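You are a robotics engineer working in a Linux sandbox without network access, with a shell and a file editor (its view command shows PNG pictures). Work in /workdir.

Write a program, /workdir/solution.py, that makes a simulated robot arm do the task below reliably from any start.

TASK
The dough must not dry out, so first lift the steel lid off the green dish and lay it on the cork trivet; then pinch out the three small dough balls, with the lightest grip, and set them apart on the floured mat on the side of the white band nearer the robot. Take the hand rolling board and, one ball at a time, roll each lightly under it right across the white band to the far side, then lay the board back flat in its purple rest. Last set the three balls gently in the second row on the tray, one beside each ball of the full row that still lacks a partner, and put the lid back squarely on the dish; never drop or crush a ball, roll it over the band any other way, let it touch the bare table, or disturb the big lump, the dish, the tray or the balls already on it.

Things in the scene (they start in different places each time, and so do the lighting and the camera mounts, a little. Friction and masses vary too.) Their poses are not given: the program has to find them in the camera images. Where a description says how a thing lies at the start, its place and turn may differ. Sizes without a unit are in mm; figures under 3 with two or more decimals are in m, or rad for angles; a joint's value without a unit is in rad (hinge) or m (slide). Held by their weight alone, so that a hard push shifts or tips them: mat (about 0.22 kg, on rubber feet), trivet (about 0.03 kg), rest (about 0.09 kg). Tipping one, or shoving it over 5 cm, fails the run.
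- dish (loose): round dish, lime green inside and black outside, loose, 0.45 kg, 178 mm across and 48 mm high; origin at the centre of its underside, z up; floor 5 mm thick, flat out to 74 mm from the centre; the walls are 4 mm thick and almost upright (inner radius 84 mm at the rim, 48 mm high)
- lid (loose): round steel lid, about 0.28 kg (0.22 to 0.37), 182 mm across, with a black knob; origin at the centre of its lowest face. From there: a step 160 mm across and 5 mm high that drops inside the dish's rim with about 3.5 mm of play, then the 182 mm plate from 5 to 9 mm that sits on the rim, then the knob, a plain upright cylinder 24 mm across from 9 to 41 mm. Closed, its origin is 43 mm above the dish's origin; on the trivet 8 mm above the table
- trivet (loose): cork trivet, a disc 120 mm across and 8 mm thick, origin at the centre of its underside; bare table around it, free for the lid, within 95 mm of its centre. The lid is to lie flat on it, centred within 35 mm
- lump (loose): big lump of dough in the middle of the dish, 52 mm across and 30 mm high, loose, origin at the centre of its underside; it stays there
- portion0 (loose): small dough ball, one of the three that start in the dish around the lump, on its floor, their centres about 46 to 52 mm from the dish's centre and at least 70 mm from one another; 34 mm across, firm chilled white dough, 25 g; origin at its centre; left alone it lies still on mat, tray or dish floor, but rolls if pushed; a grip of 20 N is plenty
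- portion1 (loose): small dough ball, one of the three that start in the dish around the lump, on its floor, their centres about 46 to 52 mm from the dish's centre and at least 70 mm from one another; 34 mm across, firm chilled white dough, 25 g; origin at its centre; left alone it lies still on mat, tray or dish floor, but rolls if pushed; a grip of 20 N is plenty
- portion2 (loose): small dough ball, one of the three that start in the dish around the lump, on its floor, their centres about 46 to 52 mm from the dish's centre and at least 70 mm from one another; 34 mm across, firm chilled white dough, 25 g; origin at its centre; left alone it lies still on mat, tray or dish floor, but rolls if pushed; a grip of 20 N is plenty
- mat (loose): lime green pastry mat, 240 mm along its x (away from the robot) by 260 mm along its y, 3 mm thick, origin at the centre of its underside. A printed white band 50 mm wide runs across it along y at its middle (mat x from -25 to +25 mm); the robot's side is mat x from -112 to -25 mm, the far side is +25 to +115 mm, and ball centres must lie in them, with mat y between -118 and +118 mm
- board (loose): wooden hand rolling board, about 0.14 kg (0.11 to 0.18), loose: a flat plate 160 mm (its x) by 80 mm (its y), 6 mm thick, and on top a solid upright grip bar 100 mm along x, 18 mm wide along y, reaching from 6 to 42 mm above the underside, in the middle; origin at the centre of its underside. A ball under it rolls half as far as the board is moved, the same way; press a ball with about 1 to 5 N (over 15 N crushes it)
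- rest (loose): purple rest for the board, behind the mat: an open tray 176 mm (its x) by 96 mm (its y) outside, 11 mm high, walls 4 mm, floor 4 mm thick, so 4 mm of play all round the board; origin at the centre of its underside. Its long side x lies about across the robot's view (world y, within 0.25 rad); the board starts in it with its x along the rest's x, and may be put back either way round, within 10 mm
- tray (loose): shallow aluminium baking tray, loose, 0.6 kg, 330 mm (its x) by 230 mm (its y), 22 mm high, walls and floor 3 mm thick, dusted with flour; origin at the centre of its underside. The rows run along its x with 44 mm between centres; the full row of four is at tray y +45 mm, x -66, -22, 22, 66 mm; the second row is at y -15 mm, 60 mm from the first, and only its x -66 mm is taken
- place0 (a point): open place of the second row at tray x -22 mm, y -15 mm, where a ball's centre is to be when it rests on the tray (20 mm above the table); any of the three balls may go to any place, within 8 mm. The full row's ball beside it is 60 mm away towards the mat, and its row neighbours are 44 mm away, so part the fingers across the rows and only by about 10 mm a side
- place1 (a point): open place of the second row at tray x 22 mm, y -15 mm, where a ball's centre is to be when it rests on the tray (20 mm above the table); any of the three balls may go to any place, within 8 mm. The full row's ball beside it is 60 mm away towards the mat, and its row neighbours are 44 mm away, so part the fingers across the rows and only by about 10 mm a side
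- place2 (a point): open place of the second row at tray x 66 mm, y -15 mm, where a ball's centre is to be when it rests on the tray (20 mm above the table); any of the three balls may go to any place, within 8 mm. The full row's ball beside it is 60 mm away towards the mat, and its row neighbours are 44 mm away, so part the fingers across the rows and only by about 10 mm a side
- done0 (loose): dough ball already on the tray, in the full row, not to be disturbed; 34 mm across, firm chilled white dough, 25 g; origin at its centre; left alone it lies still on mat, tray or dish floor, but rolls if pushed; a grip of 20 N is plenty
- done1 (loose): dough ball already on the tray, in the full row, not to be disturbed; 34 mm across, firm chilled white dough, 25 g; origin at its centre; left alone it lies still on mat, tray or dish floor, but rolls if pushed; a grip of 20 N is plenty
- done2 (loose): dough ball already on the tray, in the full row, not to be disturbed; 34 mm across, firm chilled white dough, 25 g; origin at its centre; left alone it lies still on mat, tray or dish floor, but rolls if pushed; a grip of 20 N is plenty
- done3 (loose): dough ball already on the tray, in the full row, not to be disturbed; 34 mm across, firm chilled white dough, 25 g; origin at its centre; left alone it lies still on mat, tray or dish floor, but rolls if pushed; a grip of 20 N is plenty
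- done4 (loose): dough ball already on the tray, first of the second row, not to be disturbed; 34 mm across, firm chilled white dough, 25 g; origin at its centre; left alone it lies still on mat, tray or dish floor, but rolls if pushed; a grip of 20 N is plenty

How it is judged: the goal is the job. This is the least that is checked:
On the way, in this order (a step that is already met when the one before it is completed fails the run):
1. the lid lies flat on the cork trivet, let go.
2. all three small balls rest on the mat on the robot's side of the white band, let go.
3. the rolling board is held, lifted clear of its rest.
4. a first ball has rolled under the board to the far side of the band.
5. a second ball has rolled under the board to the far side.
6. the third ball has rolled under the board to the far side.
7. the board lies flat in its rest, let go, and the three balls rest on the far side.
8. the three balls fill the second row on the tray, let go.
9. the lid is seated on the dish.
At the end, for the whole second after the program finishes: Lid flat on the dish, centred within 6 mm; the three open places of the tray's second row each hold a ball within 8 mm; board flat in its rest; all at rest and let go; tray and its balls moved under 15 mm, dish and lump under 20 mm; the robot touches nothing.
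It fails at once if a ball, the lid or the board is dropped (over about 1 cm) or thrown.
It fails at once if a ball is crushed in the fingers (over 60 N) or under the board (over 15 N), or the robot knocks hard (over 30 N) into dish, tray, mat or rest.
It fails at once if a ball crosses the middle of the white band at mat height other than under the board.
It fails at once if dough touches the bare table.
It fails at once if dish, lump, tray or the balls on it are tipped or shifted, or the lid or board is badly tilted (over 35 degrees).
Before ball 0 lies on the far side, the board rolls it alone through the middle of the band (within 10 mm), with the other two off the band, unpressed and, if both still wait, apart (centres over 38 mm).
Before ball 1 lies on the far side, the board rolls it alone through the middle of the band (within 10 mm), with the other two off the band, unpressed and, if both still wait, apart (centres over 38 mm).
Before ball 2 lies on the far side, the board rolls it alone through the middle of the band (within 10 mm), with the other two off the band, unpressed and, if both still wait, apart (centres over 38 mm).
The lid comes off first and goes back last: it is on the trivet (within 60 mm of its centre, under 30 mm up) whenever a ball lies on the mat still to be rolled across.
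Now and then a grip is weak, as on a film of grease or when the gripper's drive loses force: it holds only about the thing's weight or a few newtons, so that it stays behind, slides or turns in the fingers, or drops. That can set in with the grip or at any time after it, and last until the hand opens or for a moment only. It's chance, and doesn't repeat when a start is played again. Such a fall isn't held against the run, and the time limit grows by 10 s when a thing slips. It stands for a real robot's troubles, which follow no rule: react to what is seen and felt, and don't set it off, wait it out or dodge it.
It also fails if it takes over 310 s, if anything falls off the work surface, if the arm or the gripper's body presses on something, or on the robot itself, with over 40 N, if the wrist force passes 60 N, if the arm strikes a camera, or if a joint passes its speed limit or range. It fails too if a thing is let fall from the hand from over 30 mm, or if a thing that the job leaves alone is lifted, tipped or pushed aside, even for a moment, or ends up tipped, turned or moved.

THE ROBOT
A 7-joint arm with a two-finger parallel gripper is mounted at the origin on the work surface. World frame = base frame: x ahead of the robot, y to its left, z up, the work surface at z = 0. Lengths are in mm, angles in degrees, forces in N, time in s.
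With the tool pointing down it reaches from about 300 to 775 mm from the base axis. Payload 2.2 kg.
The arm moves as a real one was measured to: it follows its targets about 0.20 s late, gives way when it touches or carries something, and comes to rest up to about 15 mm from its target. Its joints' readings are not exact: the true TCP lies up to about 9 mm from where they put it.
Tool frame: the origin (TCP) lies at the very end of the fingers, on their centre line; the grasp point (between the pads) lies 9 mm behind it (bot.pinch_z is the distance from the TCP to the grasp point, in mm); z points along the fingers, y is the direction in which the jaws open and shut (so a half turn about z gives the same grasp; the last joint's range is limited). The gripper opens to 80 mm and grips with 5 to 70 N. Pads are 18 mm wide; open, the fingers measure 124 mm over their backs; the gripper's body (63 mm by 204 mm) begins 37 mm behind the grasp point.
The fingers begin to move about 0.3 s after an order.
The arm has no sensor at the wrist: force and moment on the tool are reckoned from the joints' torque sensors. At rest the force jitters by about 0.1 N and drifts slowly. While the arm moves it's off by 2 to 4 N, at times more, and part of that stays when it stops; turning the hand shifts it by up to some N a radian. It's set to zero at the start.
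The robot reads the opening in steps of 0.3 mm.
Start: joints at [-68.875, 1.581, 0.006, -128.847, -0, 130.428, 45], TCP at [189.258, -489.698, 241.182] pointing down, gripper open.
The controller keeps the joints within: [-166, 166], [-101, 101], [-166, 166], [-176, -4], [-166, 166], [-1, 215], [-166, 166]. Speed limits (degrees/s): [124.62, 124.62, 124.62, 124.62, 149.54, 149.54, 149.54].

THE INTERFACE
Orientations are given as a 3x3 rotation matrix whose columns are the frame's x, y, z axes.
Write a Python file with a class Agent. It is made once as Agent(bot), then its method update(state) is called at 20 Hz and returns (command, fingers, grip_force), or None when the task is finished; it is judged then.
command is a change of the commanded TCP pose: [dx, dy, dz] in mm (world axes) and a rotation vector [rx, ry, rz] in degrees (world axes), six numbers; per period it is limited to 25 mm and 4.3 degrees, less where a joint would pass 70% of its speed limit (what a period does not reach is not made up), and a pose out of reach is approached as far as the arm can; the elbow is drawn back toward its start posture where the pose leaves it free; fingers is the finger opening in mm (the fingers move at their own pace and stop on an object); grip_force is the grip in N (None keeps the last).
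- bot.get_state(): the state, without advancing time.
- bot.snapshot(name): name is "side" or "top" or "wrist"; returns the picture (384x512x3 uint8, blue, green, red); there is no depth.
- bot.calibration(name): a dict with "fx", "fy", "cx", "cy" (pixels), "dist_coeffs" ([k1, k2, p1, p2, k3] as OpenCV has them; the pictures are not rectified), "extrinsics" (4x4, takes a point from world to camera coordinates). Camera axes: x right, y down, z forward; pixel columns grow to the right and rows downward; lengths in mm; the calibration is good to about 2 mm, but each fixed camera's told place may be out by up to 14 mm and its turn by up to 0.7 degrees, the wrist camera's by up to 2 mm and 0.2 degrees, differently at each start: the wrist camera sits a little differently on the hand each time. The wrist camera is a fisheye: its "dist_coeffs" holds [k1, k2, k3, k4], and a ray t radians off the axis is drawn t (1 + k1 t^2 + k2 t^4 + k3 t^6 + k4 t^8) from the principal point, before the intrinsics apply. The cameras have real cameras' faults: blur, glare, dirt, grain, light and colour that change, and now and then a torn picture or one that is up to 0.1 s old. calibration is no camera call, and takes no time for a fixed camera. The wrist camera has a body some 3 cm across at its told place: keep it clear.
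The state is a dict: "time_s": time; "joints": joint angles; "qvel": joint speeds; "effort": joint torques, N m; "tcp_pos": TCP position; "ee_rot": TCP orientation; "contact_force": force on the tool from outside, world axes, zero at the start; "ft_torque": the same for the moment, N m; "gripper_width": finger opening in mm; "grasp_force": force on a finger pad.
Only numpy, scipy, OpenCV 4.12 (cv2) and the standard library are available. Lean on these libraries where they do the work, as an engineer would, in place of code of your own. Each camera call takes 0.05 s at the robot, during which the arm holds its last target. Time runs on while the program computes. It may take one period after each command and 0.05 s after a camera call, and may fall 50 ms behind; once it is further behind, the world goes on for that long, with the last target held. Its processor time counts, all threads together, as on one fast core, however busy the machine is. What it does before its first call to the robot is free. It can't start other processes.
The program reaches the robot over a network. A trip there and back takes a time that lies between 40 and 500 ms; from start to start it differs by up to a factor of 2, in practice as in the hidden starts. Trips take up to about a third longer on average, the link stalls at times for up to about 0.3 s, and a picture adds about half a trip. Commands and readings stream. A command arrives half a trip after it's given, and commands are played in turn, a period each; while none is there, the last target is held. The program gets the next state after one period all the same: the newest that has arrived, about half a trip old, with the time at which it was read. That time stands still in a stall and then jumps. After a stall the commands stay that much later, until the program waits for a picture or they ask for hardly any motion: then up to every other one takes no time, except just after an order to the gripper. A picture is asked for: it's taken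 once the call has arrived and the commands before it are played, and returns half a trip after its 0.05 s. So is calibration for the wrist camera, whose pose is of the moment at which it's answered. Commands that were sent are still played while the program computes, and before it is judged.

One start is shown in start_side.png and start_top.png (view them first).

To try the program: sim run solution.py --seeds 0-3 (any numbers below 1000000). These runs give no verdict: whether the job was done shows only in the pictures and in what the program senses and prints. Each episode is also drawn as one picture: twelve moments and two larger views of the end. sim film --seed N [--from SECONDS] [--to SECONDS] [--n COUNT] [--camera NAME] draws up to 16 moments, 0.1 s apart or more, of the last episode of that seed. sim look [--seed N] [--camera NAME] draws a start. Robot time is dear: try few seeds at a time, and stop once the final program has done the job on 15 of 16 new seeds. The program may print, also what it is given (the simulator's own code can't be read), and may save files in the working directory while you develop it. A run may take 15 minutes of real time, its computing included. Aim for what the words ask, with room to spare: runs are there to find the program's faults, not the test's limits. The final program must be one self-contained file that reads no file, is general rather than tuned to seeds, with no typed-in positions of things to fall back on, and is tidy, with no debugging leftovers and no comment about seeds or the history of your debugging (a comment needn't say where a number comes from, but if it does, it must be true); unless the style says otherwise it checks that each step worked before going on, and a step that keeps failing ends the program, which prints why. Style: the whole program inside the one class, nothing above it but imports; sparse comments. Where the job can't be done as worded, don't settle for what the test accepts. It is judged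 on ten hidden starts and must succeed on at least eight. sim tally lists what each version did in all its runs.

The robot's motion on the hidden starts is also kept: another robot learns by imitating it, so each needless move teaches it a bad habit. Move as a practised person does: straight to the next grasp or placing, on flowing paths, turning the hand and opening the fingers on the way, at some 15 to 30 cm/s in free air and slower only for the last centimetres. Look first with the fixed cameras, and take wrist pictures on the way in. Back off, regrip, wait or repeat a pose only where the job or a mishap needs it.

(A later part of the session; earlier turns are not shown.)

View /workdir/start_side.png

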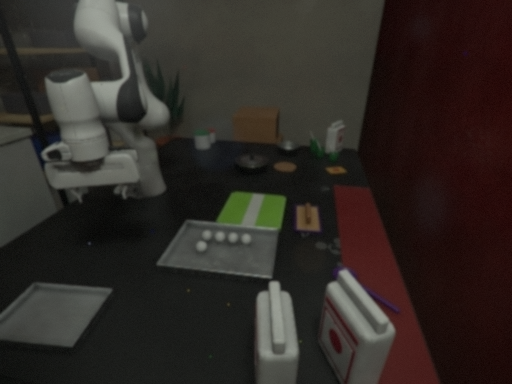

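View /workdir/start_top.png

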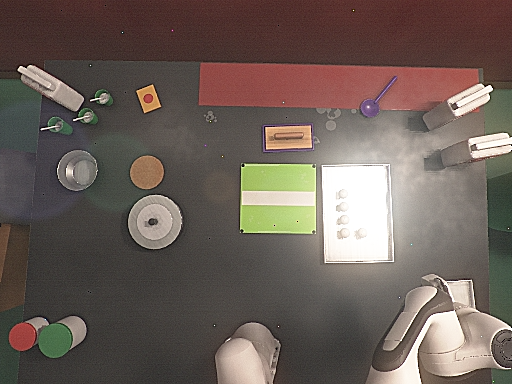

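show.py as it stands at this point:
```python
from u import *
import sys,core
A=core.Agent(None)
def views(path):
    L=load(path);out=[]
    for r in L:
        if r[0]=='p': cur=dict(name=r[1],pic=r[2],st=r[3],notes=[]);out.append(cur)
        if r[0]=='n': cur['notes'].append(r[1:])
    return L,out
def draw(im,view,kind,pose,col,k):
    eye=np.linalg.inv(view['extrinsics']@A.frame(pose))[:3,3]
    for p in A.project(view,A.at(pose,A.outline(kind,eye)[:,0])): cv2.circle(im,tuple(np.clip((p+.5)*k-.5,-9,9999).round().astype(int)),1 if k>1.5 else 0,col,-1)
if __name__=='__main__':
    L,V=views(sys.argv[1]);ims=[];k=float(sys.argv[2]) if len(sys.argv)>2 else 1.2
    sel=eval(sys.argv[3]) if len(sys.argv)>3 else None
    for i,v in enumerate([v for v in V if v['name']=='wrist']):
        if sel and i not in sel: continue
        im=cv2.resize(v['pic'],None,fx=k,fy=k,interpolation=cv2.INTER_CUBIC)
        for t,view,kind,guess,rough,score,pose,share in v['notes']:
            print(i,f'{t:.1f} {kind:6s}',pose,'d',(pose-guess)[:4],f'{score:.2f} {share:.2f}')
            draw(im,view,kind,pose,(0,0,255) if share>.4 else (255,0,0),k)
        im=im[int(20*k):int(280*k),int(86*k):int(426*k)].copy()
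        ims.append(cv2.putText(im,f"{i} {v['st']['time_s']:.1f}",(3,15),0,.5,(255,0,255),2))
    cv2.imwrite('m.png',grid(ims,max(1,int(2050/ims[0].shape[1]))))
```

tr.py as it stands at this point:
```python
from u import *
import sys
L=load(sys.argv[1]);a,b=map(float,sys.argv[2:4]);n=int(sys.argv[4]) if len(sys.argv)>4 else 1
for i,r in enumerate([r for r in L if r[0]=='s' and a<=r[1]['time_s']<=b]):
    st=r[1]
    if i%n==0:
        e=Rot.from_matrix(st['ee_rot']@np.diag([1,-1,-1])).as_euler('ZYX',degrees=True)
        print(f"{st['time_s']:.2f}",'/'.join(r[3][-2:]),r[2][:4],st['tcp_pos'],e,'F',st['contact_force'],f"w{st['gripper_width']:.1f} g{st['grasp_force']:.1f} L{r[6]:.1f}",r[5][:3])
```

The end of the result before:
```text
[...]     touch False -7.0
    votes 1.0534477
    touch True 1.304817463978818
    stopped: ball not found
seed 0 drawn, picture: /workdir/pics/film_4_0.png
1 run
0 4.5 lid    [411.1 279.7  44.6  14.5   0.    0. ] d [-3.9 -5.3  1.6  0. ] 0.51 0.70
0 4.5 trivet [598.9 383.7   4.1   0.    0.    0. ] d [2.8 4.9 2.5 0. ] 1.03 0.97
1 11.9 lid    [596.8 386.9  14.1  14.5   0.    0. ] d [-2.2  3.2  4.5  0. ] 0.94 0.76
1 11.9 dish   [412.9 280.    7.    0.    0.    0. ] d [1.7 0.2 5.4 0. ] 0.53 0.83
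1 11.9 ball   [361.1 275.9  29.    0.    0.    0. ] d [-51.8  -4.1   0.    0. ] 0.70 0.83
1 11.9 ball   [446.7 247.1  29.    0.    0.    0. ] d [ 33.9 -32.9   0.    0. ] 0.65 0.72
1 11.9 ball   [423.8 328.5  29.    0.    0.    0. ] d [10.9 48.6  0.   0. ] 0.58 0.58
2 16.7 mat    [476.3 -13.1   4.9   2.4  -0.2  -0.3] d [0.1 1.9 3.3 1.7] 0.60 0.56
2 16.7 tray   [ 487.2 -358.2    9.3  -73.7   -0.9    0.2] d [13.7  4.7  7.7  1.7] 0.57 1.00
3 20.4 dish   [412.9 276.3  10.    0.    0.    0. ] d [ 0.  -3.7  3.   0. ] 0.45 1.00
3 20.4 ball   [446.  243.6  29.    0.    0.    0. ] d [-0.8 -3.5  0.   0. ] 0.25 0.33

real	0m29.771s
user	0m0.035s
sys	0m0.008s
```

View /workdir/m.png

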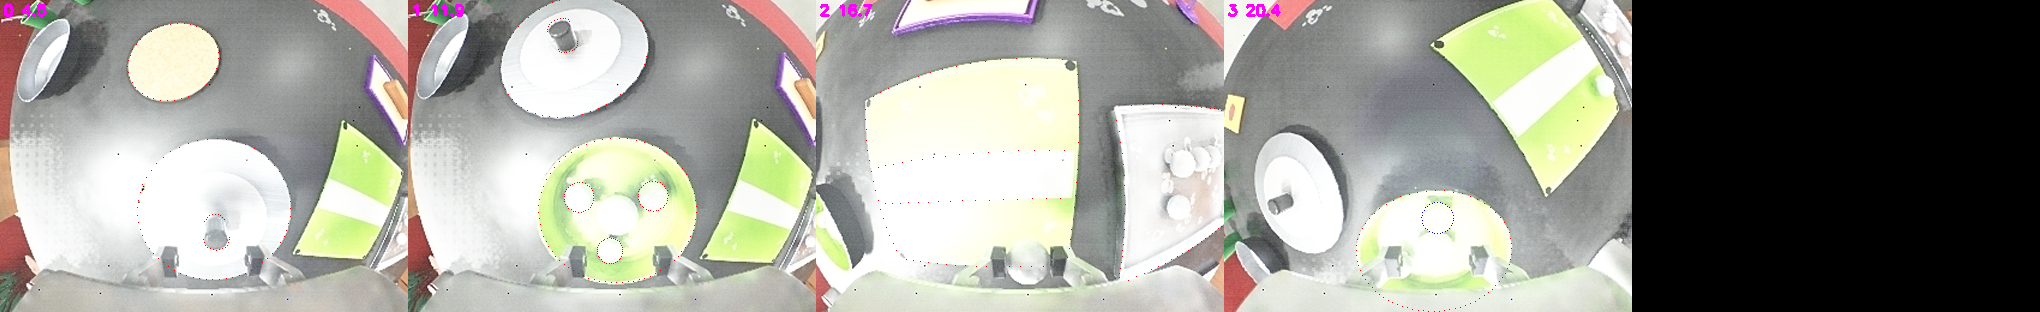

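```bash
cd /workdir; L=$(grep -o 'd/r[0-9]*.pkl' last.txt); python3 show.py $L 3 "[1,3]" >/dev/null; python3 tr.py $L 7 10.5 2 | cut -c1-170;  python3 tr.py $L 12 19 2| cut -c1-170
```

View /workdir/m.png

```text
7.02 open_dish/finish [475.2 315.2  89.6  14.5] [422.9 285.4  90.9] [14.7 -0.3 -0.3] F [-8.5 -3.8 -4.6] w23.3 g40.0 L2.8 [-0.4  0.9  3.3]
7.12 open_dish/finish [499.1 328.4  89.6  14.5] [436.  293.5  91.2] [14.6 -0.3 -0.4] F [-8.7 -3.2 -3.3] w23.3 g40.0 L2.8 [-0.3  0.9  3.2]
7.22 open_dish/finish [523.  341.6  89.6  14.5] [454.6 304.5  91.6] [14.4 -0.3 -0.5] F [-7.1 -3.1 -4.2] w23.3 g40.0 L2.8 [-0.3  0.9  3.1]
7.33 open_dish/finish [546.7 354.7  89.6  14.5] [477.5 317.2  92. ] [14.3 -0.4 -0.5] F [-6.7 -4.2 -4.5] w23.3 g40.0 L2.8 [-0.3  0.9  3. ]
7.42 open_dish/finish [568.1 366.6  89.6  14.5] [502.1 330.   92. ] [14.5 -0.4 -0.5] F [-6.8 -3.7 -4.6] w23.3 g40.0 L2.8 [-0.3  0.9  3. ]
7.53 open_dish/finish [584.4 375.6  88.3  14.5] [527.1 342.4  91.7] [14.7 -0.5 -0.5] F [-5.3 -2.9 -3.7] w23.3 g40.0 L2.8 [-0.4  0.9  2.9]
7.62 open_dish/finish [594.3 381.1  85.9  14.5] [551.2 354.2  91.4] [14.8 -0.5 -0.7] F [-5.2 -2.4 -4.6] w23.3 g40.0 L2.8 [-0.4  1.   2.9]
7.72 open_dish/touch_down [598.3 383.3  84.7  14.5] [570.5 363.8  90.7] [14.8 -0.6 -0.7] F [-4.9 -2.3 -4.4] w23.3 g40.0 L2.8 [-0.4  1.   2.9]
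7.83 open_dish/touch_down [598.9 383.7  83.3  14.5] [587.2 372.5  88.7] [14.7 -0.7 -0.8] F [-5.  -2.6 -3.9] w23.3 g40.0 L2.8 [-0.5  1.2  2.9]
7.92 open_dish/touch_down [598.9 383.7  76.1  14.5] [595.7 377.3  85.9] [14.7 -0.7 -0.8] F [-4.7 -2.7 -4. ] w23.3 g40.0 L2.8 [-0.6  1.4  2.9]
8.03 open_dish/touch_down [598.9 383.7  64.2  14.5] [599.2 379.9  83.4] [14.8 -0.7 -0.8] F [-5.4 -3.  -3.4] w23.3 g40.0 L2.8 [-0.8  1.8  3. ]
8.12 open_dish/touch_down [598.9 383.7  51.4  14.5] [600.1 381.2  81. ] [14.7 -0.6 -0.7] F [-5.6 -2.8 -2.7] w23.3 g40.0 L2.8 [-0.9  2.2  3.1]
8.22 open_dish/touch_down [598.9 383.7  39.   14.5] [600.2 381.9  76.6] [14.6 -0.6 -0.7] F [-5.8 -3.  -1.9] w23.3 g40.0 L2.8 [-1.   2.4  3.1]
8.32 open_dish/touch_down [598.9 383.7  32.5  14.5] [599.9 382.5  67.8] [14.5 -0.5 -0.7] F [-6.2 -3.1 -1.5] w23.3 g40.0 L2.8 [-1.1  2.4  3.1]
8.43 open_dish/touch_down [598.9 383.7  29.6  14.5] [599.3 382.8  54.3] [14.4 -0.3 -0.6] F [-6.4 -3.2 -2.3] w23.3 g40.0 L2.8 [-1.1  2.4  3.1]
8.53 open_dish/touch_down [598.9 383.7  27.   14.5] [598.2 382.4  41.2] [14.3 -0.2 -0.6] F [-5.9 -3.2 -3.6] w23.3 g40.0 L2.8 [-1.   2.4  3.1]
8.62 open_dish/touch_down [598.9 383.7  25.7  14.5] [597.4 381.8  31.5] [14.2 -0.  -0.6] F [-6.2 -3.5 -4.3] w23.3 g40.0 L2.8 [-0.9  2.6  3.1]
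8.72 open_dish/touch_down [598.9 383.7  25.6  14.5] [597.9 381.9  27.8] [14.3 -0.  -0.5] F [-6.3 -3.3 -2.6] w23.3 g40.0 L2.8 [-0.8  2.7  3.1]
8.82 open_dish/touch_down [598.9 383.7  25.6  14.5] [598.6 382.4  27.9] [14.4 -0.1 -0.4] F [-6.6 -3.3 -2.3] w23.3 g40.0 L2.8 [-0.8  2.8  3.1]
8.93 open_dish/touch_down [598.9 383.7  24.6  14.5] [598.9 382.5  27.9] [14.4 -0.1 -0.4] F [-6.6 -3.3 -2.3] w23.3 g40.0 L2.8 [-0.8  2.8  3.1]
9.03 open_dish/touch_down [598.9 383.7  23.6  14.5] [599.  382.6  28. ] [14.4 -0.1 -0.3] F [-6.8 -3.5 -2.3] w23.3 g40.0 L2.8 [-0.8  2.9  3.1]
9.12 open_dish/touch_down [598.9 383.7  22.6  14.5] [599.  382.6  27.9] [14.4 -0.1 -0.4] F [-7.  -3.5 -1.7] w23.3 g40.0 L2.8 [-0.8  2.9  3.1]
9.22 open_dish/touch_down [598.9 383.7  21.6  14.5] [599.1 382.7  27.8] [14.4 -0.1 -0.4] F [-7.1 -3.8 -1.2] w23.3 g40.0 L2.8 [-0.8  3.   3.1]
9.32 open_dish/touch_down [598.9 383.7  20.6  14.5] [599.2 382.8  27.8] [14.4 -0.1 -0.4] F [-7.1 -3.7 -0.5] w23.3 g40.0 L2.8 [-0.8  3.   3.1]
9.43 open_dish/release [598.9 383.7  19.6  14.5] [599.3 382.9  27.8] [14.4 -0.2 -0.5] F [-7.3 -3.9 -0.1] w23.3 g40.0 L0.0 [-0.8  3.   3.1]
9.53 open_dish/release [598.9 383.7  19.6  14.5] [599.4 383.   27.8] [14.4 -0.2 -0.5] F [-7.2 -4.1  0.4] w23.3 g40.0 L0.0 [-0.8  3.1  3.1]
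9.62 open_dish/release [598.9 383.7  19.6  14.5] [599.5 383.   27.7] [14.4 -0.2 -0.5] F [-7.7 -4.3  2.2] w23.3 g40.0 L0.0 [-0.8  3.1  3.1]
9.72 open_dish/release [598.9 383.7  19.6  14.5] [599.4 383.   27.7] [14.4 -0.2 -0.5] F [-8.1 -4.6  3.6] w23.3 g40.0 L0.0 [-0.9  3.1  3.1]
9.82 open_dish/release [598.9 383.7  19.6  14.5] [599.4 383.   27.5] [14.3 -0.2 -0.5] F [-6.3 -3.6  0.7] w24.9 g0.0 L0.0 [-0.9  3.1  3.1]
9.93 open_dish/release [598.9 383.7  19.6  14.5] [598.9 383.1  25.1] [14.3 -0.1 -0.4] F [-6.1 -3.6  1. ] w33.2 g0.0 L0.0 [-0.9  3.2  3.1]
10.03 travel/wait [598.9 383.7  19.8  14.5] [598.5 383.3  22.4] [14.3 -0.1 -0.4] F [-9.9 -2.3  7.9] w42.7 g4.4 L0.0 [-0.8  3.2  2.7]
10.12 travel/wait [598.9 383.7  23.6  14.5] [598.4 384.7  22.8] [14.3 -0.2 -0.3] F [-6.3 -3.3  0.6] w45.6 g0.0 L0.0 [-0.8  3.   2. ]
10.22 travel/wait [598.9 383.7  35.4  14.5] [598.4 384.8  22.5] [14.3 -0.2 -0.3] F [-7.5 -4.   2.6] w45.8 g1.2 L0.0 [-0.7  2.8  1.6]
10.32 travel/wait [598.3 383.3  53.3  14.5] [598.4 384.8  22.7] [14.5 -0.1 -0.2] F [-6.5 -3.9  0.8] w46.1 g0.2 L0.0 [-0.7  2.7  1.4]
10.43 settle/finish [594.3 381.1  72.3  14.5] [597.8 384.6  24.4] [14.7  0.1 -0.1] F [-5.9 -3.4 -0.8] w46.1 g0.0 L0.0 [-0.6  2.6  1.6]
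12.01 travel/wait [409.3 279.6  96.6  14. ] [411.  279.9  95.4] [14.6  0.3  0.4] F [-4.5 -2.9 -0.9] w52.1 g0.0 L0.0 [0.1 2.3 1.6]
12.12 take_ball/finish [399.  278.8  96.4  11.6] [411.  280.1  95.4] [14.6  0.2  0.4] F [-4.5 -2.8 -0.8] w52.1 g0.0 L0.0 [0.1 2.3 1.8]
12.22 take_ball/finish [381.6 277.5  93.    7.4] [410.7 280.2  95.4] [14.4  0.2  0.4] F [-4.3 -2.7 -0.8] w52.1 g0.0 L0.0 [0.1 2.2 1.9]
12.31 grasp/finish [366.9 276.4  86.6   3.9] [407.7 279.7  95.2] [13.1  0.2  0.3] F [-4.  -2.  -0.6] w52.1 g0.0 L0.0 [0.1 2.2 2.1]
12.42 grasp/finish [361.3 275.9  82.    2.5] [397.3 278.4  94.5] [9.9 0.2 0.2] F [-5.1 -2.5 -0.5] w52.1 g0.0 L0.0 [0.1 2.2 2.2]
12.52 grasp/finish [361.1 275.9  75.4   2.5] [382.  278.1  91.8] [6.5 0.1 0.2] F [-4.1 -2.2 -0.4] w52.1 g0.0 L0.0 [0.1 2.2 2.3]
12.62 grasp/finish [361.1 275.9  64.1   2.5] [367.7 278.8  86.8] [4.5 0.2 0.1] F [-5.7 -2.   0.2] w52.1 g0.0 L0.0 [0.1 2.1 2.3]
12.72 grasp/finish [361.1 275.9  51.9   2.5] [360.2 279.5  81.2] [3.6 0.2 0.1] F [-5.7 -1.7 -0.2] w52.1 g0.0 L0.0 [0.1 1.8 2.3]
12.81 grasp/finish [361.1 275.9  39.3   2.5] [359.4 279.4  75.4] [3.2 0.2 0.2] F [-4.7 -0.7  0.6] w52.1 g0.0 L0.0 [0.4 1.3 2.3]
12.92 grasp/finish [361.1 275.9  30.2   2.5] [360.1 277.7  65.2] [2.9 0.  0.2] F [-5.5 -2.6  0.7] w52.1 g0.0 L0.0 [0.5 1.1 2.3]
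13.02 grasp/finish [361.1 275.9  26.3   2.5] [361.1 276.4  53.5] [2.7 0.  0.2] F [-4.6 -2.8  0.4] w52.1 g0.0 L0.0 [0.5 1.1 2.3]
13.12 grasp/finish [361.1 275.9  23.6   2.5] [361.5 275.6  41.2] [2.5 0.1 0.1] F [-5.1 -1.9  0.4] w52.1 g0.0 L0.0 [0.4 1.2 2.3]
13.22 grasp/finish [361.1 275.9  21.5   2.5] [361.1 274.9  31.1] [2.5 0.2 0.1] F [-5.2 -2.4 -0.2] w52.1 g0.0 L0.0 [0.4 1.3 2.3]
13.32 grasp/finish [361.1 275.9  21.    2.5] [360.8 274.8  24.9] [2.5 0.3 0.1] F [-6.  -3.2 -0.1] w52.1 g0.0 L0.0 [0.4 1.4 2.3]
13.42 take_ball/grasp [361.1 275.9  21.    2.5] [360.9 275.1  21.8] [2.5 0.2 0.1] F [-6.7 -2.5  0.2] w52.1 g0.0 L0.0 [0.4 1.5 2.4]
13.52 take_ball/grasp [361.1 275.9  21.    2.5] [361.1 275.5  20.4] [2.5 0.2 0.1] F [-6.9 -2.3  0.4] w52.1 g0.0 L0.0 [0.4 1.5 2.4]
13.61 take_ball/grasp [361.1 275.9  21.    2.5] [361.2 275.7  20.3] [2.5 0.1 0.1] F [-6.8 -2.5  0.6] w52.1 g0.0 L0.0 [0.4 1.5 2.5]
13.72 take_ball/grasp [361.1 275.9  21.    2.5] [361.3 275.9  20.4] [2.5 0.1 0.1] F [-6.9 -2.7  0.2] w52.1 g0.0 L0.0 [0.4 1.5 2.6]
13.82 take_ball/grasp [361.1 275.9  21.    2.5] [361.2 276.   20.4] [2.5 0.1 0.1] F [-6.7 -2.7  0.2] w46.6 g0.0 L0.0 [0.4 1.5 2.6]
13.91 take_ball/grasp [361.1 275.9  21.    2.5] [361.2 276.   20.4] [2.5 0.1 0.1] F [-6.8 -2.7  0.3] w37.8 g0.0 L0.0 [0.4 1.5 2.6]
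14.02 take_ball/grasp [361.1 275.9  21.    2.5] [361.3 276.   20.4] [2.5 0.1 0.1] F [-6.8 -2.6  0.4] w33.4 g5.0 L0.0 [0.4 1.5 2.6]
14.12 travel/wait [361.1 275.9  22.5   2.5] [361.3 276.   20.4] [2.5 0.1 0.1] F [-6.8 -2.7  0.3] w33.4 g5.0 L0.2 [0.4 1.5 2.7]
14.22 travel/wait [361.1 275.9  31.    2.5] [361.3 276.   20.4] [2.5 0.1 0.1] F [-6.9 -2.6  0.3] w33.4 g5.0 L0.2 [0.4 1.5 2.8]
14.32 travel/wait [361.1 275.9  47.3   2.5] [361.4 276.   20.6] [2.5 0.  0.1] F [-7.1 -2.7 -0.3] w33.4 g5.0 L0.2 [0.4 1.5 2.8]
14.42 travel/wait [361.1 275.8  65.6   2.5] [361.4 276.   22.9] [2.5 0.1 0.1] F [-6.4 -2.6 -1.6] w33.4 g5.0 L0.2 [0.4 1.5 2.8]
14.52 settle/finish [361.5 273.6  78.4   2.5] [360.9 275.6  30.9] [ 2.5  0.2 -0. ] F [-6.4 -2.7 -2.4] w33.4 g5.0 L0.2 [0.4 1.5 2.8]
14.62 settle/finish [363.  265.8  82.8   2.4] [361.4 275.7  45.8] [ 2.5  0.2 -0.1] F [-6.1 -3.1 -2.6] w33.4 g5.0 L0.2 [0.4 1.5 2.8]
14.72 settle/finish [365.8 250.7  83.    2.4] [362.7 276.3  64.2] [ 2.5  0.1 -0.1] F [-6.1 -1.6 -1.8] w33.4 g5.0 L0.2 [0.4 1.5 2.8]
14.82 settle/finish [369.9 228.7  83.    2.3] [363.7 275.   79.4] [ 2.6 -0.2  0.1] F [-5.8 -1.3 -0.7] w33.4 g5.0 L0.2 [0.2 1.4 2.7]
14.91 settle/finish [374.8 202.5  83.    2.1] [365.1 268.8  86.6] [ 2.6 -0.6  0.4] F [-5.5 -0.7 -0.4] w33.4 g5.0 L0.2 [-0.   1.3  2.3]
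15.02 settle/finish [379.9 175.4  83.    2. ] [366.5 250.9  87.8] [ 2.6 -0.4  0.2] F [-6.1 -0.2 -0.8] w33.4 g5.0 L0.2 [-0.1  1.3  1.9]
15.12 settle/finish [385.  148.3  83.    1.9] [370.  227.   86.3] [ 2.5 -0.1  0.1] F [-6.8 -0.6 -0.2] w33.4 g5.0 L0.2 [-0.1  1.3  1.8]
15.22 settle/finish [390.1 121.2  83.    1.7] [375.3 198.9  84.8] [ 2.3  0.1 -0. ] F [-6.  -1.7 -0.4] w33.4 g5.0 L0.2 [-0.1  1.3  1.7]
15.32 settle/finish [395.1  94.1  83.    1.6] [381.  169.8  83.9] [ 2.1  0.2 -0.1] F [-5.5 -2.  -0.8] w33.4 g5.0 L0.2 [-0.1  1.3  1.7]
15.42 settle/finish [400.2  67.   83.    1.5] [386.3 141.6  83.7] [ 1.9  0.2 -0.1] F [-6.5 -1.7 -1.1] w33.4 g5.0 L0.2 [-0.1  1.3  1.7]
15.52 settle/finish [405.3  39.9  83.    1.4] [391.2 114.4  83.8] [ 1.7  0.2 -0.1] F [-6.7 -2.1 -0.9] w33.4 g5.0 L0.2 [-0.1  1.3  1.7]
15.61 settle/finish [410.4  12.8  83.    1.2] [395.5  90.   83.9] [ 1.6  0.2 -0. ] F [-4.9 -1.3 -0.6] w33.4 g5.0 L0.2 [-0.1  1.3  1.7]
15.72 settle/finish [415.5 -14.3  83.    1.1] [400.6  61.3  84.1] [ 1.5  0.1 -0. ] F [-4.1 -0.3 -0.5] w33.4 g5.0 L0.2 [-0.1  1.3  1.7]
15.82 settle/finish [420.4 -40.5  83.    1. ] [403.9  34.6  84.3] [1.4 0.1 0. ] F [-5.7 -0.9 -1.4] w33.4 g5.0 L0.2 [-0.   1.3  1.6]
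15.91 settle/finish [424.5 -62.4  81.5   0.9] [406.3  10.2  84.8] [ 1.3 -0.   0.1] F [-6.9 -0.2 -1.3] w33.4 g5.0 L0.2 [0.1 1.4 1.6]
16.02 settle/finish [427.3 -77.5  74.8   0.8] [412.2 -18.   86.3] [ 1.1 -0.5  0. ] F [-6.2 -1.  -0.4] w33.4 g5.0 L0.2 [0.2 1.4 1.5]
16.12 settle/finish [428.8 -85.3  68.1   0.8] [419.1 -42.9  86. ] [ 1.  -0.6 -0.1] F [-6.  -1.3 -0.2] w33.4 g5.0 L0.2 [0.3 1.4 1.5]
16.22 settle/finish [429.2 -87.5  66.6   0.8] [424.8 -64.4  82.9] [ 0.8 -0.7 -0.2] F [-5.5 -1.8  0.2] w33.4 g5.0 L0.2 [0.3 1.4 1.4]
16.32 ball_to_mat/settle [429.2 -87.6  66.6   0.8] [427.4 -80.9  76.7] [ 0.6 -0.3 -0.3] F [-6.2 -2.4  0.2] w33.4 g5.0 L0.2 [0.2 1.5 1.3]
16.40 ball_to_mat/settle [429.2 -87.6  66.6   0.8] [427.9 -89.1  71.1] [ 0.5 -0.  -0.3] F [-6.6 -2.8 -0.5] w33.4 g5.0 L0.2 [0.3 1.7 1. ]
16.52 ball_to_mat/touch_down [429.2 -87.6  66.6   0.8] [427.7 -92.5  66.1] [ 0.6  0.3 -0.3] F [-5.5 -2.  -0.7] w33.4 g5.0 L0.2 [0.3 1.9 1.3]
16.80 ball_to_mat/touch_down [429.7 -87.4  65.    0.8] [429.  -88.5  64.4] [ 1.   0.3 -0.2] F [-5.7 -1.9 -1.3] w33.4 g5.0 L0.2 [0.3 2.1 1.8]
16.90 ball_to_mat/touch_down [430.8 -87.1  56.6   0.8] [429.1 -88.2  64.4] [ 1.   0.2 -0.2] F [-5.7 -2.1 -1.2] w33.4 g5.0 L0.2 [0.3 2.1 2.2]
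17.00 ball_to_mat/touch_down [431.3 -86.9  43.8   0.8] [429.3 -87.8  64.4] [ 1.   0.2 -0.1] F [-5.9 -2.5 -1. ] w33.4 g5.0 L0.2 [0.3 2.1 2.4]
17.10 ball_to_mat/touch_down [431.3 -86.9  30.4   0.8] [430.6 -87.2  62.9] [ 1.   0.  -0.1] F [-5.7 -1.9  0.1] w33.4 g5.0 L0.2 [0.3 2.1 2.3]
17.20 ball_to_mat/touch_down [431.3 -86.9  23.    0.8] [432.3 -86.6  57.1] [ 0.9 -0.1 -0. ] F [-5.7 -1.8  0.1] w33.4 g5.0 L0.2 [0.1 2.  2.2]
17.30 ball_to_mat/touch_down [431.3 -86.9  20.1   0.8] [433.  -86.   46.5] [ 0.8 -0.2 -0. ] F [-5.3 -2.1 -0.2] w33.4 g5.0 L0.2 [-0.1  2.   2.2]
17.40 ball_to_mat/touch_down [431.3 -86.9  17.5   0.8] [432.  -85.8  34. ] [ 0.8 -0.  -0. ] F [-5.5 -3.  -0.9] w33.4 g5.0 L0.2 [-0.1  1.9  2.2]
17.50 ball_to_mat/touch_down [431.3 -86.9  16.2   0.8] [430.4 -85.8  24.1] [ 0.8  0.2 -0.1] F [-6.1 -4.1 -1.6] w33.4 g5.0 L0.2 [-0.   1.8  2.2]
17.60 ball_to_mat/release [431.3 -86.9  18.4   0.8] [429.8 -86.   18.4] [ 0.7  0.2 -0.1] F [-7.8 -2.7  4.1] w33.4 g5.0 L0.0 [0.1 1.8 2.2]
17.70 ball_to_mat/release [431.3 -86.9  18.4   0.8] [431.2 -86.   18. ] [ 0.7  0.  -0. ] F [-7.7 -3.2  0.2] w33.4 g5.0 L0.0 [0.1 1.7 2.2]
17.80 ball_to_mat/release [431.3 -86.9  18.4   0.8] [431.2 -86.1  18.1] [ 0.6 -0.   0. ] F [-7.6 -3.  -1.1] w33.4 g5.0 L0.0 [0.1 1.7 2.2]
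17.89 ball_to_mat/release [431.3 -86.9  18.4   0.8] [431.4 -86.1  18.3] [ 0.6 -0.   0. ] F [-7.  -2.8 -2.2] w33.4 g5.0 L0.0 [0.1 1.7 2.2]
18.00 ball_to_mat/release [431.3 -86.9  18.4   0.8] [431.4 -86.1  18.3] [ 0.6 -0.   0. ] F [-6.8 -2.9 -1.7] w35.2 g0.0 L0.0 [0.1 1.6 2.2]
18.10 ball_to_mat/release [431.3 -86.9  18.4   0.8] [431.4 -86.1  18.3] [ 0.6 -0.   0. ] F [-6.8 -3.  -1.9] w43.5 g0.0 L0.0 [0.1 1.6 2.2]
18.20 travel/wait [431.3 -86.9  20.    0.8] [431.4 -86.   18.3] [ 0.6 -0.   0.1] F [-6.8 -3.  -1.9] w47.4 g0.0 L0.0 [0.1 1.4 2.2]
18.30 travel/wait [431.3 -86.9  28.9   0.8] [431.3 -85.9  18.2] [ 0.6 -0.   0.1] F [-6.6 -3.1 -1.9] w47.9 g0.0 L0.0 [0.1 1.3 2.2]
18.40 travel/wait [431.3 -86.8  45.9   0.7] [431.4 -86.1  18.4] [ 0.6 -0.1  0.2] F [-6.8 -3.5 -2.2] w47.9 g0.0 L0.0 [0.1 1.2 2.2]
18.50 settle/finish [431.4 -84.5  64.8   0.5] [431.  -85.5  20.7] [0.7 0.1 0.2] F [-6.3 -3.3 -2.7] w47.9 g0.0 L0.0 [0.1 1.1 2.2]
18.60 settle/finish [431.8 -76.3  78.2  -0.6] [430.4 -85.3  28.8] [0.7 0.2 0.1] F [-6.1 -2.8 -3.2] w47.9 g0.0 L0.0 [0.2 0.9 2.2]
18.70 settle/finish [432.5 -60.5  82.8  -2.6] [431.  -85.5  44.2] [0.5 0.3 0.1] F [-6.2 -2.7 -2.8] w47.9 g0.0 L0.0 [0.2 0.8 2.2]
18.80 settle/finish [433.6 -37.6  83.   -5.4] [432.9 -83.3  63.1] [-0.2  0.2  0.1] F [-6.  -2.6 -1.3] w47.9 g0.0 L0.0 [0.1 0.8 2.2]
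18.90 settle/finish [434.8 -10.5  83.   -8.8] [434.8 -75.7  78.7] [-1.7 -0.1  0.2] F [-4.2 -4.2 -0.6] w49.7 g0.0 L0.0 [-0.   0.7  2.2]
18.99 settle/finish [436.1  17.4  83.  -12.4] [436.  -62.7  86.3] [-3.8 -0.6  0.1] F [-4.8 -4.7 -0.5] w51.5 g0.0 L0.0 [-0.2  0.8  2. ]
```

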